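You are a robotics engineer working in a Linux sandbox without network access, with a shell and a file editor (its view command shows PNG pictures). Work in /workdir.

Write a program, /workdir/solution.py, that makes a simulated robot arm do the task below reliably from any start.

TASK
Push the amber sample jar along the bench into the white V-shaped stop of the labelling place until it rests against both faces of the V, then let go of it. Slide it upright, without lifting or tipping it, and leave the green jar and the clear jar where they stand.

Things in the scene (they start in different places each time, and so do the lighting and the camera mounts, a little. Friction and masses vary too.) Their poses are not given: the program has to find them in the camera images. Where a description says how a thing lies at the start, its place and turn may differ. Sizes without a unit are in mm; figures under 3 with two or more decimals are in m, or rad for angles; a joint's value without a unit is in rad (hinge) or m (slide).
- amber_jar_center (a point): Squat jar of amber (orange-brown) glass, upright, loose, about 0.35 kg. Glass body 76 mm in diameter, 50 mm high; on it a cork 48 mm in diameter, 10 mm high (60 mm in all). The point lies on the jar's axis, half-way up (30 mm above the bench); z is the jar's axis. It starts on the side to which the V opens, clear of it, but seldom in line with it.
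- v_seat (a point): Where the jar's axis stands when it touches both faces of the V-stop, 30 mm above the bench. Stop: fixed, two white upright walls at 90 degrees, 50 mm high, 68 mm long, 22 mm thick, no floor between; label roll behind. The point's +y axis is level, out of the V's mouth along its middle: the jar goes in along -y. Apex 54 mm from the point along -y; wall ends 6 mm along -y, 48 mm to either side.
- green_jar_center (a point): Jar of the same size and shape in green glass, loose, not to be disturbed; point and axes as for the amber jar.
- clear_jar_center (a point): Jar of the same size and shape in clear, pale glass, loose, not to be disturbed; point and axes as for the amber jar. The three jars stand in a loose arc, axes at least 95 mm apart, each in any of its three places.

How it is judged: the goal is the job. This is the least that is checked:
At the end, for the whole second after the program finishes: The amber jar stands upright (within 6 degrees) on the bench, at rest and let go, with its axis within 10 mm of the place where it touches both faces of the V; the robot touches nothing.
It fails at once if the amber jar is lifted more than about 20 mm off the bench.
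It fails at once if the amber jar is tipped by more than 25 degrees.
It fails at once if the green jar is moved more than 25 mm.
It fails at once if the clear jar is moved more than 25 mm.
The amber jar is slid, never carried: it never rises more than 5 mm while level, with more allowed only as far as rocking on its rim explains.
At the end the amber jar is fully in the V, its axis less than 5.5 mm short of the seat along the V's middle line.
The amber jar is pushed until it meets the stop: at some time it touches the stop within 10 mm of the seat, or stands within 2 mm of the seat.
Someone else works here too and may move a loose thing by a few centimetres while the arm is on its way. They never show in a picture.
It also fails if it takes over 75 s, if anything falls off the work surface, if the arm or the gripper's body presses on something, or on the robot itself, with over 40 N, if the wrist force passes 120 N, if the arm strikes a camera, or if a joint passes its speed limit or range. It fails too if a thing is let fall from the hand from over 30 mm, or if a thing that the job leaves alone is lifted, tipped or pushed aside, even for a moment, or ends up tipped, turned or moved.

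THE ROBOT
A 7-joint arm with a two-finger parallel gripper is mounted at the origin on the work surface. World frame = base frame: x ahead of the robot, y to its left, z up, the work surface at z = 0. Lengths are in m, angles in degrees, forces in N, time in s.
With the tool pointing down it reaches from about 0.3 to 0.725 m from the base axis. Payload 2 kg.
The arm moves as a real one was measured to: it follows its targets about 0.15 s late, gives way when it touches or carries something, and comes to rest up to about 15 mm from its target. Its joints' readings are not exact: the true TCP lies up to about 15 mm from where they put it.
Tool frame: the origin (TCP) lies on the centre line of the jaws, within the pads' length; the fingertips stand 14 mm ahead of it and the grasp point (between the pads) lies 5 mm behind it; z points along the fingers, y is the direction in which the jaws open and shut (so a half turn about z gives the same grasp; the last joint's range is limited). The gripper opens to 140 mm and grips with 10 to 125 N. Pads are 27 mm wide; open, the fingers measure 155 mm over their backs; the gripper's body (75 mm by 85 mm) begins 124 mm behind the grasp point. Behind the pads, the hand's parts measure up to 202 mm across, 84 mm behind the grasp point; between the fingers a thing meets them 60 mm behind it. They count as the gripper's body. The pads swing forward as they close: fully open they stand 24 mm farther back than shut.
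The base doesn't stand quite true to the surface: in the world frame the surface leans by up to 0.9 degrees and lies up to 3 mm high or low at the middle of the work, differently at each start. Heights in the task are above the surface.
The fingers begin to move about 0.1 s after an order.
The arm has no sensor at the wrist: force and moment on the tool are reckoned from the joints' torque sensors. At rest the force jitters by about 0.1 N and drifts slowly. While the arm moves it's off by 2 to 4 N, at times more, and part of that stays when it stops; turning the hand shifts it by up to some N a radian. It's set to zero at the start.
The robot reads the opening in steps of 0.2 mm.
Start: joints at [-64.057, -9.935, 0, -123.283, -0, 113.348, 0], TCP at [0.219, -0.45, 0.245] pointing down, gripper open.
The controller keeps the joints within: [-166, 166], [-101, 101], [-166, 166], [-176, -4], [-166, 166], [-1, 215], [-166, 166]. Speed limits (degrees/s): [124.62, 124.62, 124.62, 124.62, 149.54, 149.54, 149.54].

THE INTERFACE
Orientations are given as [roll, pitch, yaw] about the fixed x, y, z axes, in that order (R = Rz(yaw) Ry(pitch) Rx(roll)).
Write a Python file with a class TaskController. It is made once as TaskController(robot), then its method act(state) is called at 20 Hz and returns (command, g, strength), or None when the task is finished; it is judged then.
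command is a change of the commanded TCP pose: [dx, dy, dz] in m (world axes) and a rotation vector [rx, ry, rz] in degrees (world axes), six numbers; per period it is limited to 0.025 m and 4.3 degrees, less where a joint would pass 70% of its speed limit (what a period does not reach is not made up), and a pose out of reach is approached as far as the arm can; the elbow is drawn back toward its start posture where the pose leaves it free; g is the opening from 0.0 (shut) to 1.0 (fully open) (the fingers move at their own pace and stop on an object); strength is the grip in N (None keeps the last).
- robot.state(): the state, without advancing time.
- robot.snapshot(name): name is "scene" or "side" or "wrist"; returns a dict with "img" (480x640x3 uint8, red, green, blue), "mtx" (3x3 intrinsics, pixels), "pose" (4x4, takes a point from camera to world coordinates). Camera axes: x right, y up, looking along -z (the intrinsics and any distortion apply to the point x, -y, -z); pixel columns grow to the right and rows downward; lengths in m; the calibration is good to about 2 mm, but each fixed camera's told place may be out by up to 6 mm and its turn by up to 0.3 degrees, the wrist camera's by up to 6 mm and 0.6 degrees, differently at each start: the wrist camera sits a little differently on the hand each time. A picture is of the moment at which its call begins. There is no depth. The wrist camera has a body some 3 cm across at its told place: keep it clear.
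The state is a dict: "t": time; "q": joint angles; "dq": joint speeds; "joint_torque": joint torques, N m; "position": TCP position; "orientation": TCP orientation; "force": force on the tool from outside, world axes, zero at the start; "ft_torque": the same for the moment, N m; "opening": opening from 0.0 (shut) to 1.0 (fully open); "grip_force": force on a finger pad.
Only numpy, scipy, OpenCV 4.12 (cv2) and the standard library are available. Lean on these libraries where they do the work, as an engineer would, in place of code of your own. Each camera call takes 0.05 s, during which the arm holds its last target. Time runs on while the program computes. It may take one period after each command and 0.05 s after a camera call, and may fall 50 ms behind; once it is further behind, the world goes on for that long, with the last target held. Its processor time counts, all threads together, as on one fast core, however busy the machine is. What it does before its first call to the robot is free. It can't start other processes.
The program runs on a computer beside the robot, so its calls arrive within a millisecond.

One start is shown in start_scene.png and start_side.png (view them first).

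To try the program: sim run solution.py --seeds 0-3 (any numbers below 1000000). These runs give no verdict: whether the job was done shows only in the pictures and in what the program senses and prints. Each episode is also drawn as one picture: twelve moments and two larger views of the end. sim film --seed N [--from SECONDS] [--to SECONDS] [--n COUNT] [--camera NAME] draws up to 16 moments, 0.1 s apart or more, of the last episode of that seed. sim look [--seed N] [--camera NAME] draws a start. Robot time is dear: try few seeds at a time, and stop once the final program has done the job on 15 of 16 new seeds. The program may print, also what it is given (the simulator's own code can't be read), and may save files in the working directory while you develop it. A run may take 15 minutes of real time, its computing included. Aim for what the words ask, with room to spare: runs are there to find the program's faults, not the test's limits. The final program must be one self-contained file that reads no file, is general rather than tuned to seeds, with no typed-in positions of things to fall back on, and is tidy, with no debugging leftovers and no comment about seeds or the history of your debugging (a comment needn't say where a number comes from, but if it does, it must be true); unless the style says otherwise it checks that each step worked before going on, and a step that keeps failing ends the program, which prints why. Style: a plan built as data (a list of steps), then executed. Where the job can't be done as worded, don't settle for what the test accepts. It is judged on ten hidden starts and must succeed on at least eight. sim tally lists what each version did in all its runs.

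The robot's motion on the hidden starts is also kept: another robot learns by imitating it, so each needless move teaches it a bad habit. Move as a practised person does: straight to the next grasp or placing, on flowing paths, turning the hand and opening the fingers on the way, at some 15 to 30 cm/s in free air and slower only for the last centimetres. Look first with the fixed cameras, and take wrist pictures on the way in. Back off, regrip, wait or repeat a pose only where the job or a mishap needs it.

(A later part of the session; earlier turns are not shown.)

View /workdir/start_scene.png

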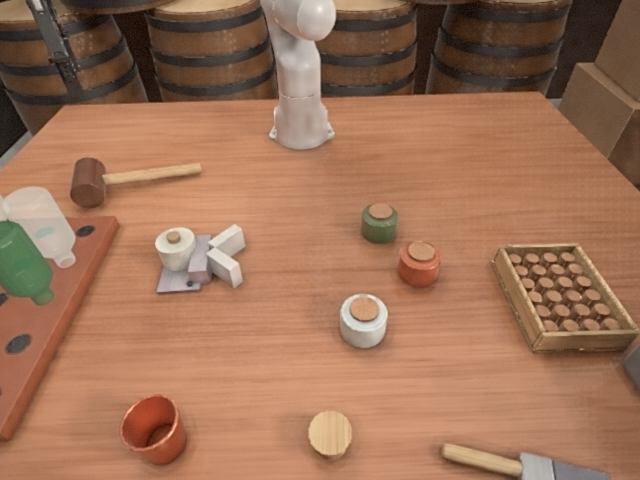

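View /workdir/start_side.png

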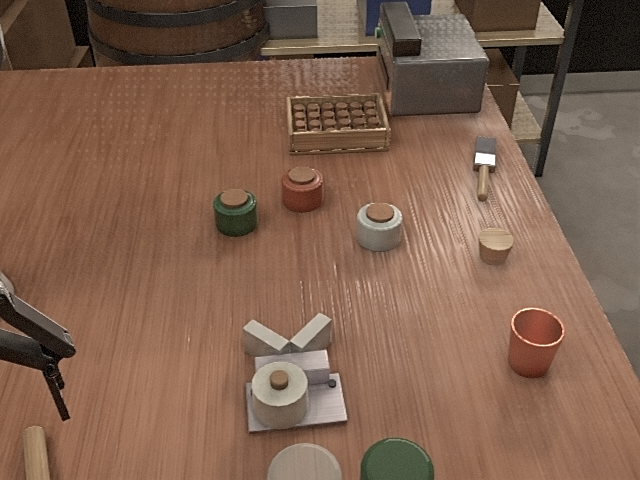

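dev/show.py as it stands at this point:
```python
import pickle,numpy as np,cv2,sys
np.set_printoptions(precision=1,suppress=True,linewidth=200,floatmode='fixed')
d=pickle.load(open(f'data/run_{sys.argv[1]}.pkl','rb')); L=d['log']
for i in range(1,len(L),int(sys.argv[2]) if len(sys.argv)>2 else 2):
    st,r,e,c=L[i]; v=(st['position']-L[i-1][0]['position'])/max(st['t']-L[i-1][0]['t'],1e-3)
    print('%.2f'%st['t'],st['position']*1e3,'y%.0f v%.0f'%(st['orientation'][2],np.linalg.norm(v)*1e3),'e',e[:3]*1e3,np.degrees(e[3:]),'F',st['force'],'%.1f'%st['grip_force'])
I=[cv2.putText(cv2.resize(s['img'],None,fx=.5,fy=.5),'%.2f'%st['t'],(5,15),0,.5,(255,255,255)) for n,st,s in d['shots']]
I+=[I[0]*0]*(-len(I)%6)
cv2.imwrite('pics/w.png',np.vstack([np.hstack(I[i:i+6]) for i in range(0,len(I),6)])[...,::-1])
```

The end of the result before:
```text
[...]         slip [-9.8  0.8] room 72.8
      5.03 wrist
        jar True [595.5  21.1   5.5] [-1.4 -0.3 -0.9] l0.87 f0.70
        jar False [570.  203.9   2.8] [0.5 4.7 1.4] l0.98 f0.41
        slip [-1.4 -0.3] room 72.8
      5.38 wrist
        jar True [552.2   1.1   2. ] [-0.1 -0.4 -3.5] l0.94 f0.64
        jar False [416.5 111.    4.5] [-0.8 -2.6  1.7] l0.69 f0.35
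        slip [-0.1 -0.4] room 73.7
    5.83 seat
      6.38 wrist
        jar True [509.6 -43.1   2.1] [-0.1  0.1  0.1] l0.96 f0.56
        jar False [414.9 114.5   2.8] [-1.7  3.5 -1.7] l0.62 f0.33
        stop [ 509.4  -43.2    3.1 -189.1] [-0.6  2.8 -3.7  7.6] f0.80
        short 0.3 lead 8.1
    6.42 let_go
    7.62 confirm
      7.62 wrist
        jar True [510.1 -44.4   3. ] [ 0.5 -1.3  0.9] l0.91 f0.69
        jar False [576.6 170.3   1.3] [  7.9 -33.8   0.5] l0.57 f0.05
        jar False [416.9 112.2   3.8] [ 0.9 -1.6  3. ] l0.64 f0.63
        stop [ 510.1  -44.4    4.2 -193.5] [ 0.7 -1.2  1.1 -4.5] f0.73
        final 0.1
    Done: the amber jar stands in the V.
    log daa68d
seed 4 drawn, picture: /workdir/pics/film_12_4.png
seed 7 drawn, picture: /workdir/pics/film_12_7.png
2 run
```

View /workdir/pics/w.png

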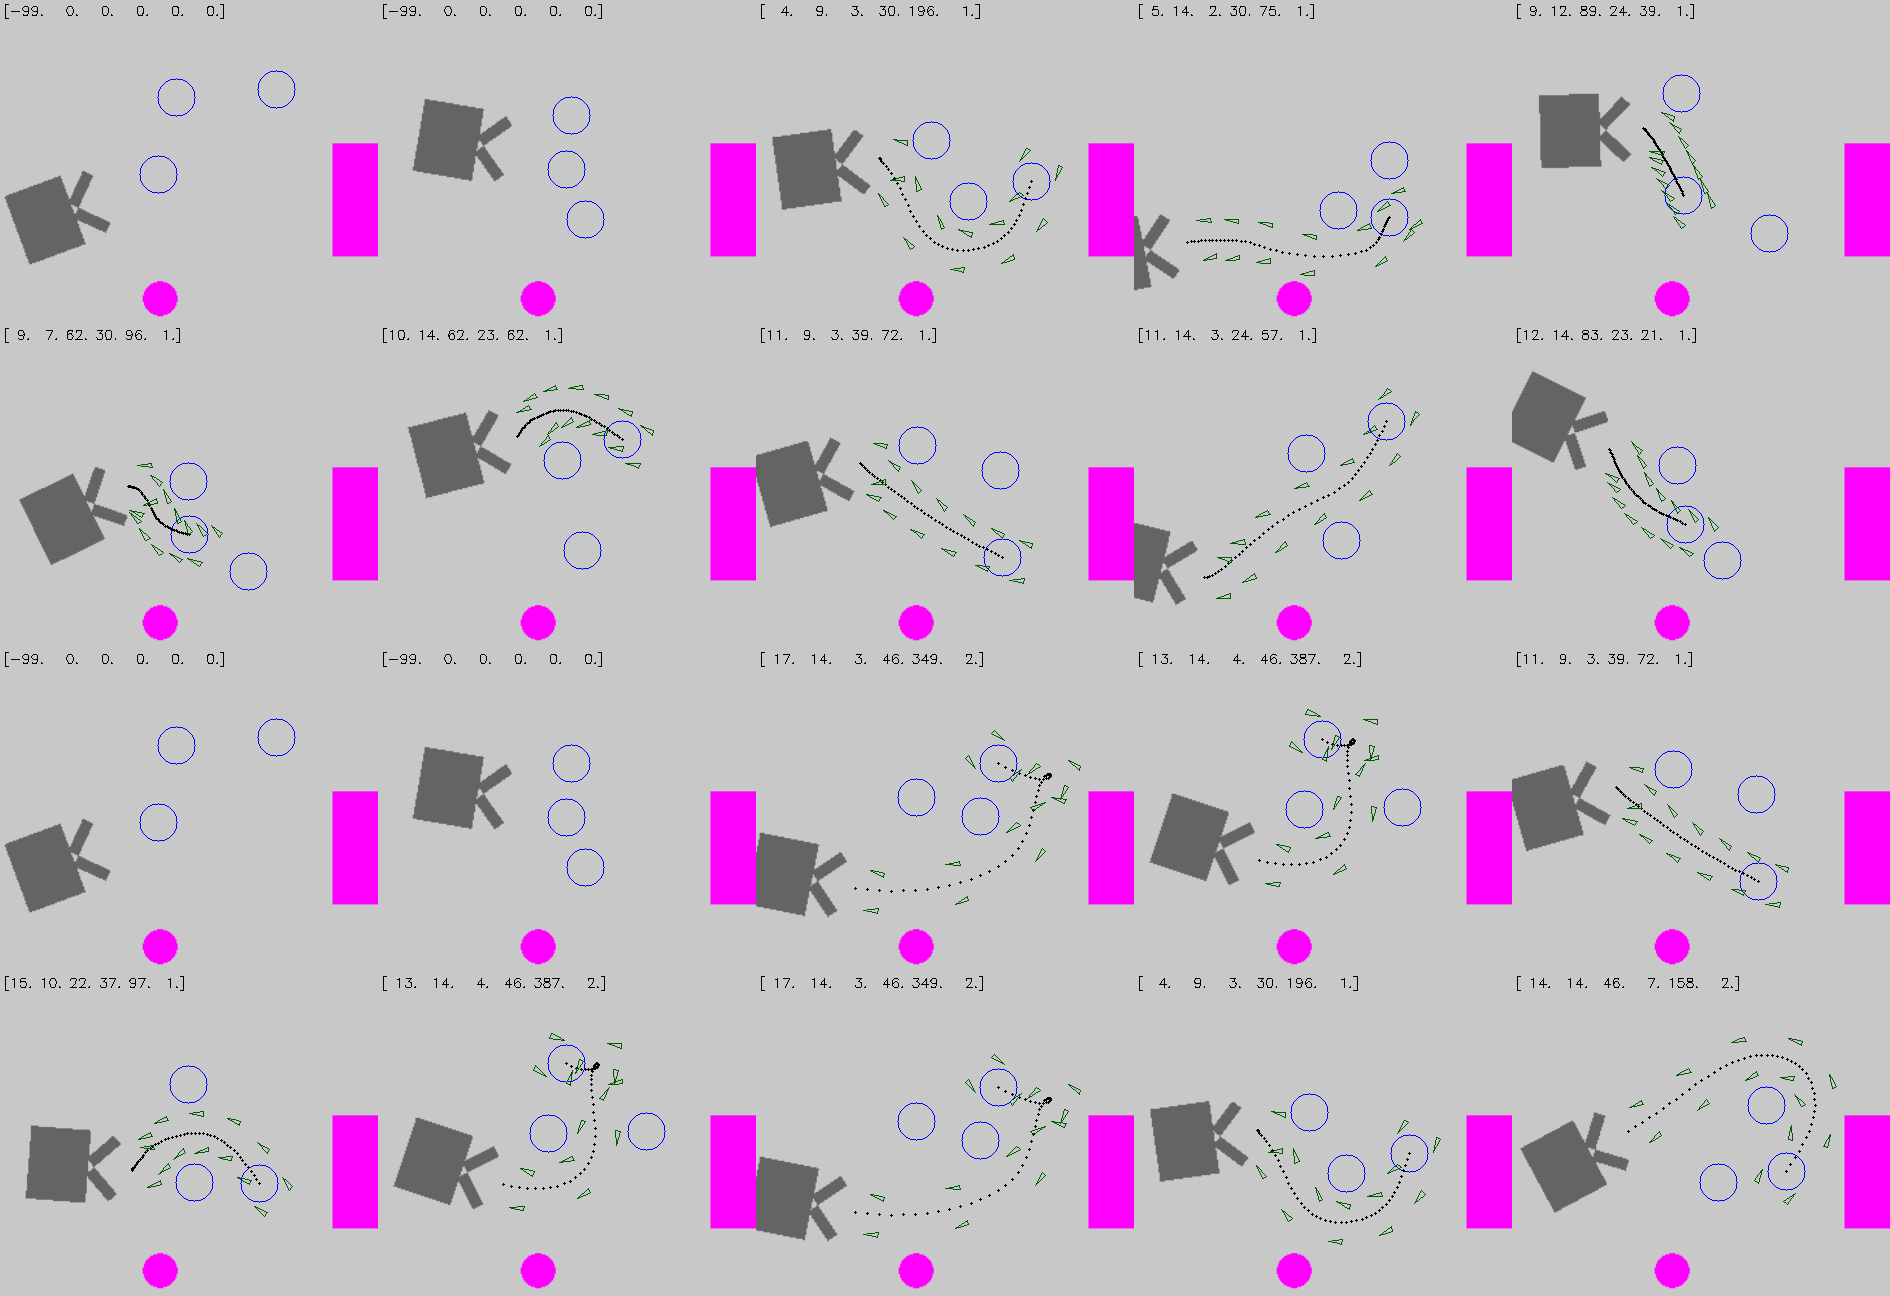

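```bash
cd /workdir; python3 dev/show.py daa68d | sed -n '22,80p'; python3 dev/show.py 141cd8 | sed -n '20,80p'
```

View /workdir/pics/film_12_4.png

```text
2.48 [584.6 -52.9 179.5] y29 v284 e [ 0.7 -0.6 -0.4] [-0.4  0.4 -0.9] F [-4.0  1.9  0.1] 0.0
2.62 [616.5 -22.3 170.8] y28 v317 e [-1.4  0.4 -0.7] [-0.2  0.9 -0.5] F [-2.5  3.4  1.1] 0.0
2.73 [636.7  -2.7 164.2] y28 v282 e [-3.4 -0.5  0.4] [-0.3  1.2 -0.3] F [-1.3  1.1  0.8] 0.0
2.88 [665.5  26.0 155.4] y28 v274 e [-2.1 -1.1  0.0] [-0.5  1.0 -0.2] F [-3.7  1.3  1.5] 0.0
2.98 [682.0  42.6 147.7] y28 v230 e [-0.1 -0.5  0.2] [-0.6  0.6 -0.1] F [-4.0  2.1 -0.1] 0.0
3.12 [701.6  58.9 133.9] y28 v191 e [0.6 2.3 2.0] [-0.4 -0.1  0.1] F [-2.6  1.2 -0.8] 0.0
3.27 [716.6  70.6 120.2] y28 v150 e [-0.7  2.6  3.3] [-0.2 -0.5  0.2] F [-1.7  0.9 -0.5] 0.0
3.38 [723.8  76.4 111.7] y28 v115 e [-1.2  1.8  2.6] [-0.1 -0.6  0.2] F [-2.9  0.3  0.3] 0.0
3.48 [727.3  79.2 104.4] y28 v78 e [-1.2  1.5  1.9] [ 0.1 -0.7  0.2] F [-2.5  0.0  0.6] 0.0
3.62 [724.4  77.9  91.2] y28 v107 e [ 3.0  3.8 -1.0] [ 0.6 -1.6  0.1] F [-3.4  1.8 -0.3] 0.0
3.73 [723.5  76.9  80.1] y28 v115 e [ 3.3  4.5 -2.1] [ 0.8 -1.8  0.1] F [-5.4 -0.7 -1.0] 0.0
3.88 [725.3  77.1  57.9] y28 v154 e [-0.1  3.4  0.1] [ 0.7 -1.2  0.0] F [-3.4  2.4 -0.6] 0.0
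3.98 [725.4  77.6  43.3] y28 v135 e [-0.4  2.8  2.0] [ 0.7 -0.8 -0.1] F [-3.4  1.1 -0.4] 0.0
4.08 [725.6  78.5  35.1] y28 v65 e [-0.9  2.5  2.0] [ 0.7 -0.4 -0.2] F [-4.1  2.5 -0.6] 0.0
4.17 [726.4  78.9  32.1] y28 v26 e [-3.2  2.0  1.0] [ 0.6 -0.1 -0.2] F [-4.0  0.8  0.2] 0.0
4.28 [725.8  78.2  30.2] y28 v26 e [-6.1  0.9  1.6] [0.5 0.1 0.1] F [-3.4  0.1 -0.3] 0.0
4.38 [721.3  75.6  28.7] y28 v64 e [-7.6  0.4  2.8] [0.4 0.0 0.5] F [-2.7  0.6  0.8] 0.0
4.53 [707.9  70.8  28.6] y28 v112 e [-8.5 -1.0  2.8] [ 0.5 -0.1  1.0] F [-2.1  2.6 -0.1] 0.2
4.62 [695.8  67.1  30.1] y28 v133 e [-7.8 -1.4  1.5] [ 0.6 -0.1  1.0] F [-1.2  3.6  0.4] 0.5
4.72 [679.3  61.2  31.8] y30 v186 e [-5.8 -0.5  0.9] [ 0.5 -0.3  0.8] F [-1.6  1.6  0.5] 0.5
4.83 [661.2  53.8  33.5] y31 v197 e [-2.8  1.7  0.3] [ 0.4 -0.5  0.7] F [-3.0  1.8  0.9] 0.4
4.92 [643.6  47.1  34.5] y33 v185 e [ 0.3  3.2 -0.3] [ 0.2 -0.5  0.6] F [-1.8 -0.1 -0.6] 0.4
5.08 [619.3  40.9  34.5] y36 v163 e [ 3.1  2.0 -0.1] [ 0.1 -0.3  0.4] F [-3.2  0.9  2.2] 0.5
5.17 [604.8  37.3  34.5] y39 v143 e [ 2.8  0.4 -0.2] [ 0.1 -0.1  0.5] F [-4.0  1.3 -0.3] 0.4
5.28 [591.3  33.2  34.2] y42 v144 e [ 2.4  0.3 -0.1] [ 0.1 -0.0  0.4] F [-4.3  1.0  1.2] 0.5
5.42 [570.3  25.8  34.0] y49 v151 e [ 0.4  1.1 -0.3] [0.0 0.0 0.6] F [-1.7  2.1 -1.1] 0.5
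5.53 [555.3  21.0  33.9] y54 v152 e [-0.1  1.2 -0.4] [-0.1  0.0  1.1] F [-3.3  2.4 -0.7] 0.5
5.62 [541.8  16.5  33.4] y59 v137 e [ 1.0  0.7 -0.7] [-0.1  0.0  0.9] F [-3.5 -0.5  1.5] 0.8
5.72 [531.5  12.1  33.1] y64 v104 e [ 1.3 -0.3 -1.9] [-0.1  0.2  0.7] F [-4.2  0.7  2.7] 0.8
5.83 [525.0   7.7  33.1] y67 v70 e [ 2.3 -1.2 -2.8] [-0.2  0.3  0.5] F [-4.8  1.5  1.5] 0.8
5.92 [522.5   3.5  32.9] y68 v45 e [ 3.3 -2.3 -2.9] [-0.2  0.3 -0.3] F [-4.5  2.5  2.9] 0.9
6.03 [522.1  -0.8  32.6] y69 v44 e [ 3.4 -2.8 -2.6] [-0.2  0.3 -1.2] F [-4.3  1.1  3.2] 1.0
6.12 [522.0  -5.5  32.5] y69 v48 e [ 3.0 -2.1 -2.5] [-0.2  0.3 -1.5] F [-4.6  1.6  2.4] 1.0
6.22 [523.3  -8.7  32.8] y69 v30 e [ 1.0 -2.7 -2.8] [-0.2  0.5 -1.2] F [-3.2  5.9  0.7] 2.7
6.33 [523.3  -8.9  32.7] y68 v2 e [ 0.1 -6.4 -2.8] [-0.5  0.5 -0.9] F [-3.4  7.3  1.9] 2.8
6.47 [523.4  -9.3  32.6] y68 v2 e [ -1.1 -11.8  -2.7] [-0.9  0.6 -0.7] F [-3.7  9.6  5.0] 4.3
6.58 [523.4  -8.7  32.6] y68 v8 e [ -1.2 -13.1  -2.7] [-1.0  0.6 -0.8] F [-3.8  3.6  4.7] 2.3
6.67 [523.3  -7.3  32.5] y68 v18 e [ 1.0 -6.8 -2.5] [-1.0  0.6 -0.9] F [-2.5 -0.7  3.1] 0.3
6.78 [522.5  -2.4  30.9] y69 v64 e [ 4.7 -1.4 -0.9] [-1.0  0.4 -1.4] F [-4.5 -0.8  0.6] 0.0
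6.88 [521.9   4.9  29.0] y69 v75 e [ 7.3 -1.5  1.0] [-1.1  0.2 -1.7] F [-3.7 -0.7  0.5] 0.0
6.97 [524.4  10.4  30.1] y69 v67 e [ 5.6 -3.8  1.7] [-1.0  0.4 -1.5] F [-6.3 -1.1  0.5] 0.0
7.08 [533.7  12.2  36.3] y68 v131 e [-3.5 -4.7  3.0] [-0.8  1.3 -1.1] F [-4.5 -1.5 -0.9] 0.0
7.17 [541.9  10.6  47.8] y68 v150 e [-11.6  -3.1   6.3] [-0.7  1.8 -0.6] F [-4.5  0.8  0.0] 0.0
7.28 [543.5   7.4  65.6] y68 v193 e [-13.3   0.0   6.8] [-0.4  1.4 -0.4] F [-2.4 -0.6  0.3] 0.0
7.38 [539.6   5.4  85.3] y68 v200 e [-9.4  2.1  2.8] [ 0.0  0.9 -0.3] F [-5.7 -0.2  2.8] 0.0
7.47 [533.6   5.4 101.2] y68 v156 e [-3.4  2.1 -2.2] [ 0.3  0.4 -0.3] F [-4.8  1.1  1.4] 0.0
7.58 [529.7   6.2 110.1] y68 v76 e [ 0.5  1.2 -4.7] [ 0.5  0.2 -0.3] F [-5.0 -0.5  2.3] 0.0
2.30 [420.8 -14.4 198.7] y66 v294 e [ 3.7  1.5 -0.1] [0.4 1.2 0.5] F [ 5.8  1.5 -0.1] 0.0
2.40 [434.7  11.8 192.8] y74 v305 e [ 1.6  0.5 -0.1] [-0.1  1.0  0.2] F [8.5 2.1 0.7] 0.0
2.55 [454.3  53.3 183.6] y85 v313 e [ 0.0 -3.0 -0.4] [-0.9  0.5  0.1] F [7.1 1.1 0.3] 0.0
2.65 [465.7  81.1 176.4] y92 v290 e [ 0.8 -4.9 -0.1] [-1.3  0.2  0.5] F [7.7 4.4 1.4] 0.0
2.75 [476.2 103.1 169.1] y98 v256 e [ 1.6 -3.0  0.3] [-1.0 -0.1 -0.2] F [8.1 4.1 0.2] 0.0
2.90 [492.8 136.7 157.0] y109 v267 e [ 2.4  0.4 -0.6] [-0.4 -0.1 -0.0] F [8.2 5.6 1.0] 0.0
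3.05 [505.9 162.3 142.8] y116 v203 e [1.9 1.6 0.8] [-0.2 -0.3  0.2] F [ 7.0  3.9 -0.2] 0.0
3.15 [513.6 174.9 132.5] y119 v167 e [0.7 2.7 1.5] [-0.1 -0.5 -0.3] F [6.3 7.5 0.5] 0.0
3.30 [526.4 182.9 120.3] y122 v121 e [-0.6  2.4  1.0] [ 0.0 -0.4 -1.1] F [8.6 6.6 1.6] 0.0
3.40 [532.2 183.9 112.7] y123 v91 e [-0.7  2.1  1.1] [-0.0 -0.5 -1.3] F [10.6  5.2  1.3] 0.0
3.55 [535.1 185.1  99.9] y123 v91 e [-0.9  1.0  0.6] [-0.0 -0.6 -1.5] F [8.8 5.4 1.1] 0.0
3.65 [535.3 186.4  88.4] y123 v119 e [-1.2 -0.3 -0.5] [-0.1 -0.7 -1.8] F [ 9.8  7.3 -0.2] 0.0
3.75 [535.3 186.7  75.4] y123 v136 e [-1.2 -0.7 -0.3] [-0.1 -0.6 -1.7] F [6.6 6.5 1.0] 0.0
3.90 [534.3 185.6  53.7] y123 v146 e [-0.1  0.4  0.9] [ 0.0 -0.4 -1.0] F [ 7.6  6.7 -2.5] 0.0
4.00 [534.1 185.7  42.0] y122 v104 e [0.1 0.5 1.4] [ 0.0 -0.3 -0.7] F [ 7.3  5.0 -0.6] 0.0
4.10 [535.3 186.2  34.8] y122 v63 e [-0.8 -0.1  0.3] [ 0.0 -0.1 -0.4] F [ 6.4  5.0 -0.1] 0.0
4.20 [537.5 184.2  31.8] y122 v44 e [-1.7 -0.2 -1.0] [ 0.0  0.1 -0.2] F [7.5 4.8 0.3] 0.0
4.30 [540.4 178.4  31.3] y121 v73 e [-1.7  1.1 -1.9] [0.2 0.3 0.4] F [ 7.9  3.3 -0.3] 0.0
4.45 [545.0 165.4  30.8] y121 v95 e [-0.6  2.5 -1.7] [0.5 0.5 1.0] F [6.5 7.7 1.4] 0.7
4.55 [548.4 154.9  30.5] y121 v112 e [-0.6  1.5 -1.5] [0.7 0.6 0.9] F [7.1 7.8 1.3] 0.9
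4.65 [552.3 141.8  30.5] y122 v151 e [-1.0  1.3 -1.9] [1.0 0.7 0.4] F [7.4 8.0 1.9] 0.9
4.75 [556.9 124.8  30.4] y122 v179 e [-1.4  2.9 -2.3] [1.0 0.6 0.2] F [6.6 6.9 4.1] 1.0
4.85 [562.0 108.6  30.1] y123 v165 e [-1.6  4.3 -2.4] [0.7 0.6 0.2] F [6.4 6.0 3.5] 1.2
4.95 [567.3  95.3  29.7] y124 v136 e [-1.5  3.3 -2.1] [0.3 0.6 0.2] F [5.8 7.1 3.1] 1.4
5.10 [577.2  78.8  29.2] y125 v135 e [-1.5 -1.3 -1.6] [-0.0  0.8  0.1] F [6.4 8.5 2.5] 1.6
5.20 [585.0  67.9  28.9] y125 v136 e [-2.6 -2.5 -1.3] [-0.1  1.1  0.1] F [6.6 7.6 4.3] 1.9
5.30 [593.7  55.0  28.8] y126 v160 e [-3.2 -2.1 -1.3] [-0.1  1.2 -0.0] F [6.7 7.3 5.3] 1.9
5.40 [602.2  41.1  28.8] y126 v162 e [-2.6 -0.4 -1.3] [-0.0  1.0 -0.0] F [6.5 9.1 4.1] 1.7
5.50 [610.8  28.5  28.6] y125 v149 e [-1.4  0.6 -1.1] [ 0.0  0.7 -0.1] F [6.8 6.2 4.5] 1.6
5.65 [624.9  13.0  27.8] y124 v138 e [ 0.5  0.0 -0.3] [ 0.0  0.3 -0.4] F [4.7 6.5 1.6] 1.5
5.75 [635.8   3.5  27.4] y123 v142 e [ 1.2 -0.8  0.0] [-0.1  0.1 -1.2] F [5.0 7.5 2.7] 1.4
5.85 [646.8  -5.7  27.2] y121 v149 e [ 1.3 -1.1  0.2] [-0.2  0.1 -1.6] F [6.7 6.1 2.9] 1.4
6.00 [665.3 -21.7  27.2] y115 v165 e [0.9 0.0 0.1] [-0.2  0.1 -1.6] F [6.1 7.0 1.0] 1.4
6.10 [677.7 -32.4  27.0] y111 v157 e [0.9 0.5 0.3] [-0.1  0.1 -1.6] F [7.3 5.1 1.8] 1.3
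6.20 [688.6 -41.4  26.7] y106 v143 e [ 1.1 -0.3  0.5] [-0.2 -0.0 -1.2] F [8.3 6.0 2.5] 1.3
6.35 [703.5 -55.0  26.4] y97 v130 e [ 0.5 -0.9  0.7] [-0.2 -0.1 -1.0] F [6.9 2.1 4.1] 1.3
6.45 [710.4 -62.7  25.9] y92 v94 e [-0.4 -1.1  1.3] [-0.2 -0.1 -1.2] F [8.2 5.8 2.6] 1.3
6.55 [713.3 -68.0  24.9] y90 v54 e [-2.4 -1.9  2.4] [-0.1 -0.2 -0.8] F [7.9 5.2 4.0] 1.5
6.65 [713.7 -72.5  24.9] y89 v45 e [-4.6 -2.7  2.5] [ 0.1 -0.2  0.5] F [8.5 3.3 2.5] 1.2
6.75 [713.2 -77.4  25.0] y88 v51 e [-5.8 -2.0  2.6] [ 0.1 -0.2  1.4] F [10.6  3.9  2.4] 1.3
6.85 [712.2 -81.5  24.8] y88 v31 e [-5.7 -1.7  2.8] [-0.0 -0.3  2.1] F [9.7 9.0 4.8] 3.3
6.95 [712.1 -81.8  24.9] y88 v3 e [-6.2 -5.2  2.8] [-0.2 -0.2  2.3] F [10.1  9.6  4.3] 3.4
7.10 [710.9 -83.0  25.0] y88 v17 e [-5.8 -9.9  2.6] [-0.4 -0.4  2.3] F [ 8.8 10.6  3.8] 4.1
7.20 [709.4 -84.3  25.1] y87 v20 e [ -4.8 -11.9   2.6] [-0.6 -0.6  2.4] F [ 9.6 12.3  2.5] 5.0
7.30 [707.5 -85.9  25.3] y87 v25 e [ -3.4 -14.7   2.5] [-1.0 -0.9  2.4] F [ 9.2 14.4  2.9] 5.6
7.40 [706.2 -87.0  25.5] y87 v5 e [ -2.8 -17.8   2.4] [-1.4 -1.0  2.5] F [ 9.6 17.0  1.0] 6.8
7.55 [706.2 -87.2  25.6] y87 v2 e [ -3.6 -23.6   2.3] [-1.9 -0.9  2.5] F [ 9.0 19.3  0.2] 7.4
7.65 [706.2 -86.9  25.7] y87 v5 e [ -4.1 -27.3   2.3] [-2.3 -0.9  2.5] F [ 8.7 17.8 -1.2] 7.1
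7.75 [706.3 -85.9  25.7] y87 v11 e [ -3.9 -24.4   2.2] [-2.3 -0.9  2.5] F [ 8.2 10.1 -2.2] 4.4
7.85 [706.5 -84.7  25.8] y88 v13 e [ -2.9 -13.7   2.2] [-2.2 -0.9  2.2] F [ 9.3  4.8 -2.9] 1.5
7.95 [707.2 -80.9  26.7] y88 v52 e [-2.5 -4.5  1.3] [-1.9 -0.9  1.7] F [ 9.8  5.0 -0.8] 0.0
8.05 [709.0 -73.5  28.9] y88 v83 e [-3.4 -2.8 -1.0] [-1.6 -0.8  1.4] F [ 9.5  5.2 -1.0] 0.0
8.15 [710.2 -68.2  30.8] y89 v50 e [-4.1 -3.2 -2.5] [-1.0 -0.7  1.0] F [ 9.4  5.0 -1.2] 0.0
8.25 [711.0 -66.0  34.2] y89 v46 e [-4.8 -3.5 -1.5] [-0.5 -0.5  0.7] F [ 9.8  6.5 -1.1] 0.0
8.35 [713.5 -67.5  43.8] y89 v124 e [-7.3 -1.6  0.0] [-0.1  0.1  0.5] F [ 8.7  5.0 -1.6] 0.0
8.45 [715.6 -69.5  61.6] y89 v196 e [-9.3  0.3 -0.4] [0.2 0.8 0.5] F [ 7.7  3.7 -2.1] 0.0
8.55 [713.2 -69.7  82.2] y89 v205 e [-7.0  0.5 -3.3] [0.2 0.8 0.5] F [10.3  2.9 -0.1] 0.0
8.65 [708.2 -69.0  97.8] y89 v146 e [-2.0 -0.2 -5.6] [0.1 0.5 0.5] F [8.7 1.4 1.7] 0.0
8.75 [704.1 -68.7 104.8] y89 v60 e [ 2.1 -0.5 -4.2] [0.0 0.1 0.5] F [7.3 1.7 0.2] 0.0
8.90 [702.2 -69.0 104.7] y89 v12 e [ 4.1 -0.2  1.9] [ 0.1 -0.1  0.4] F [8.3 1.6 0.2] 0.0
```

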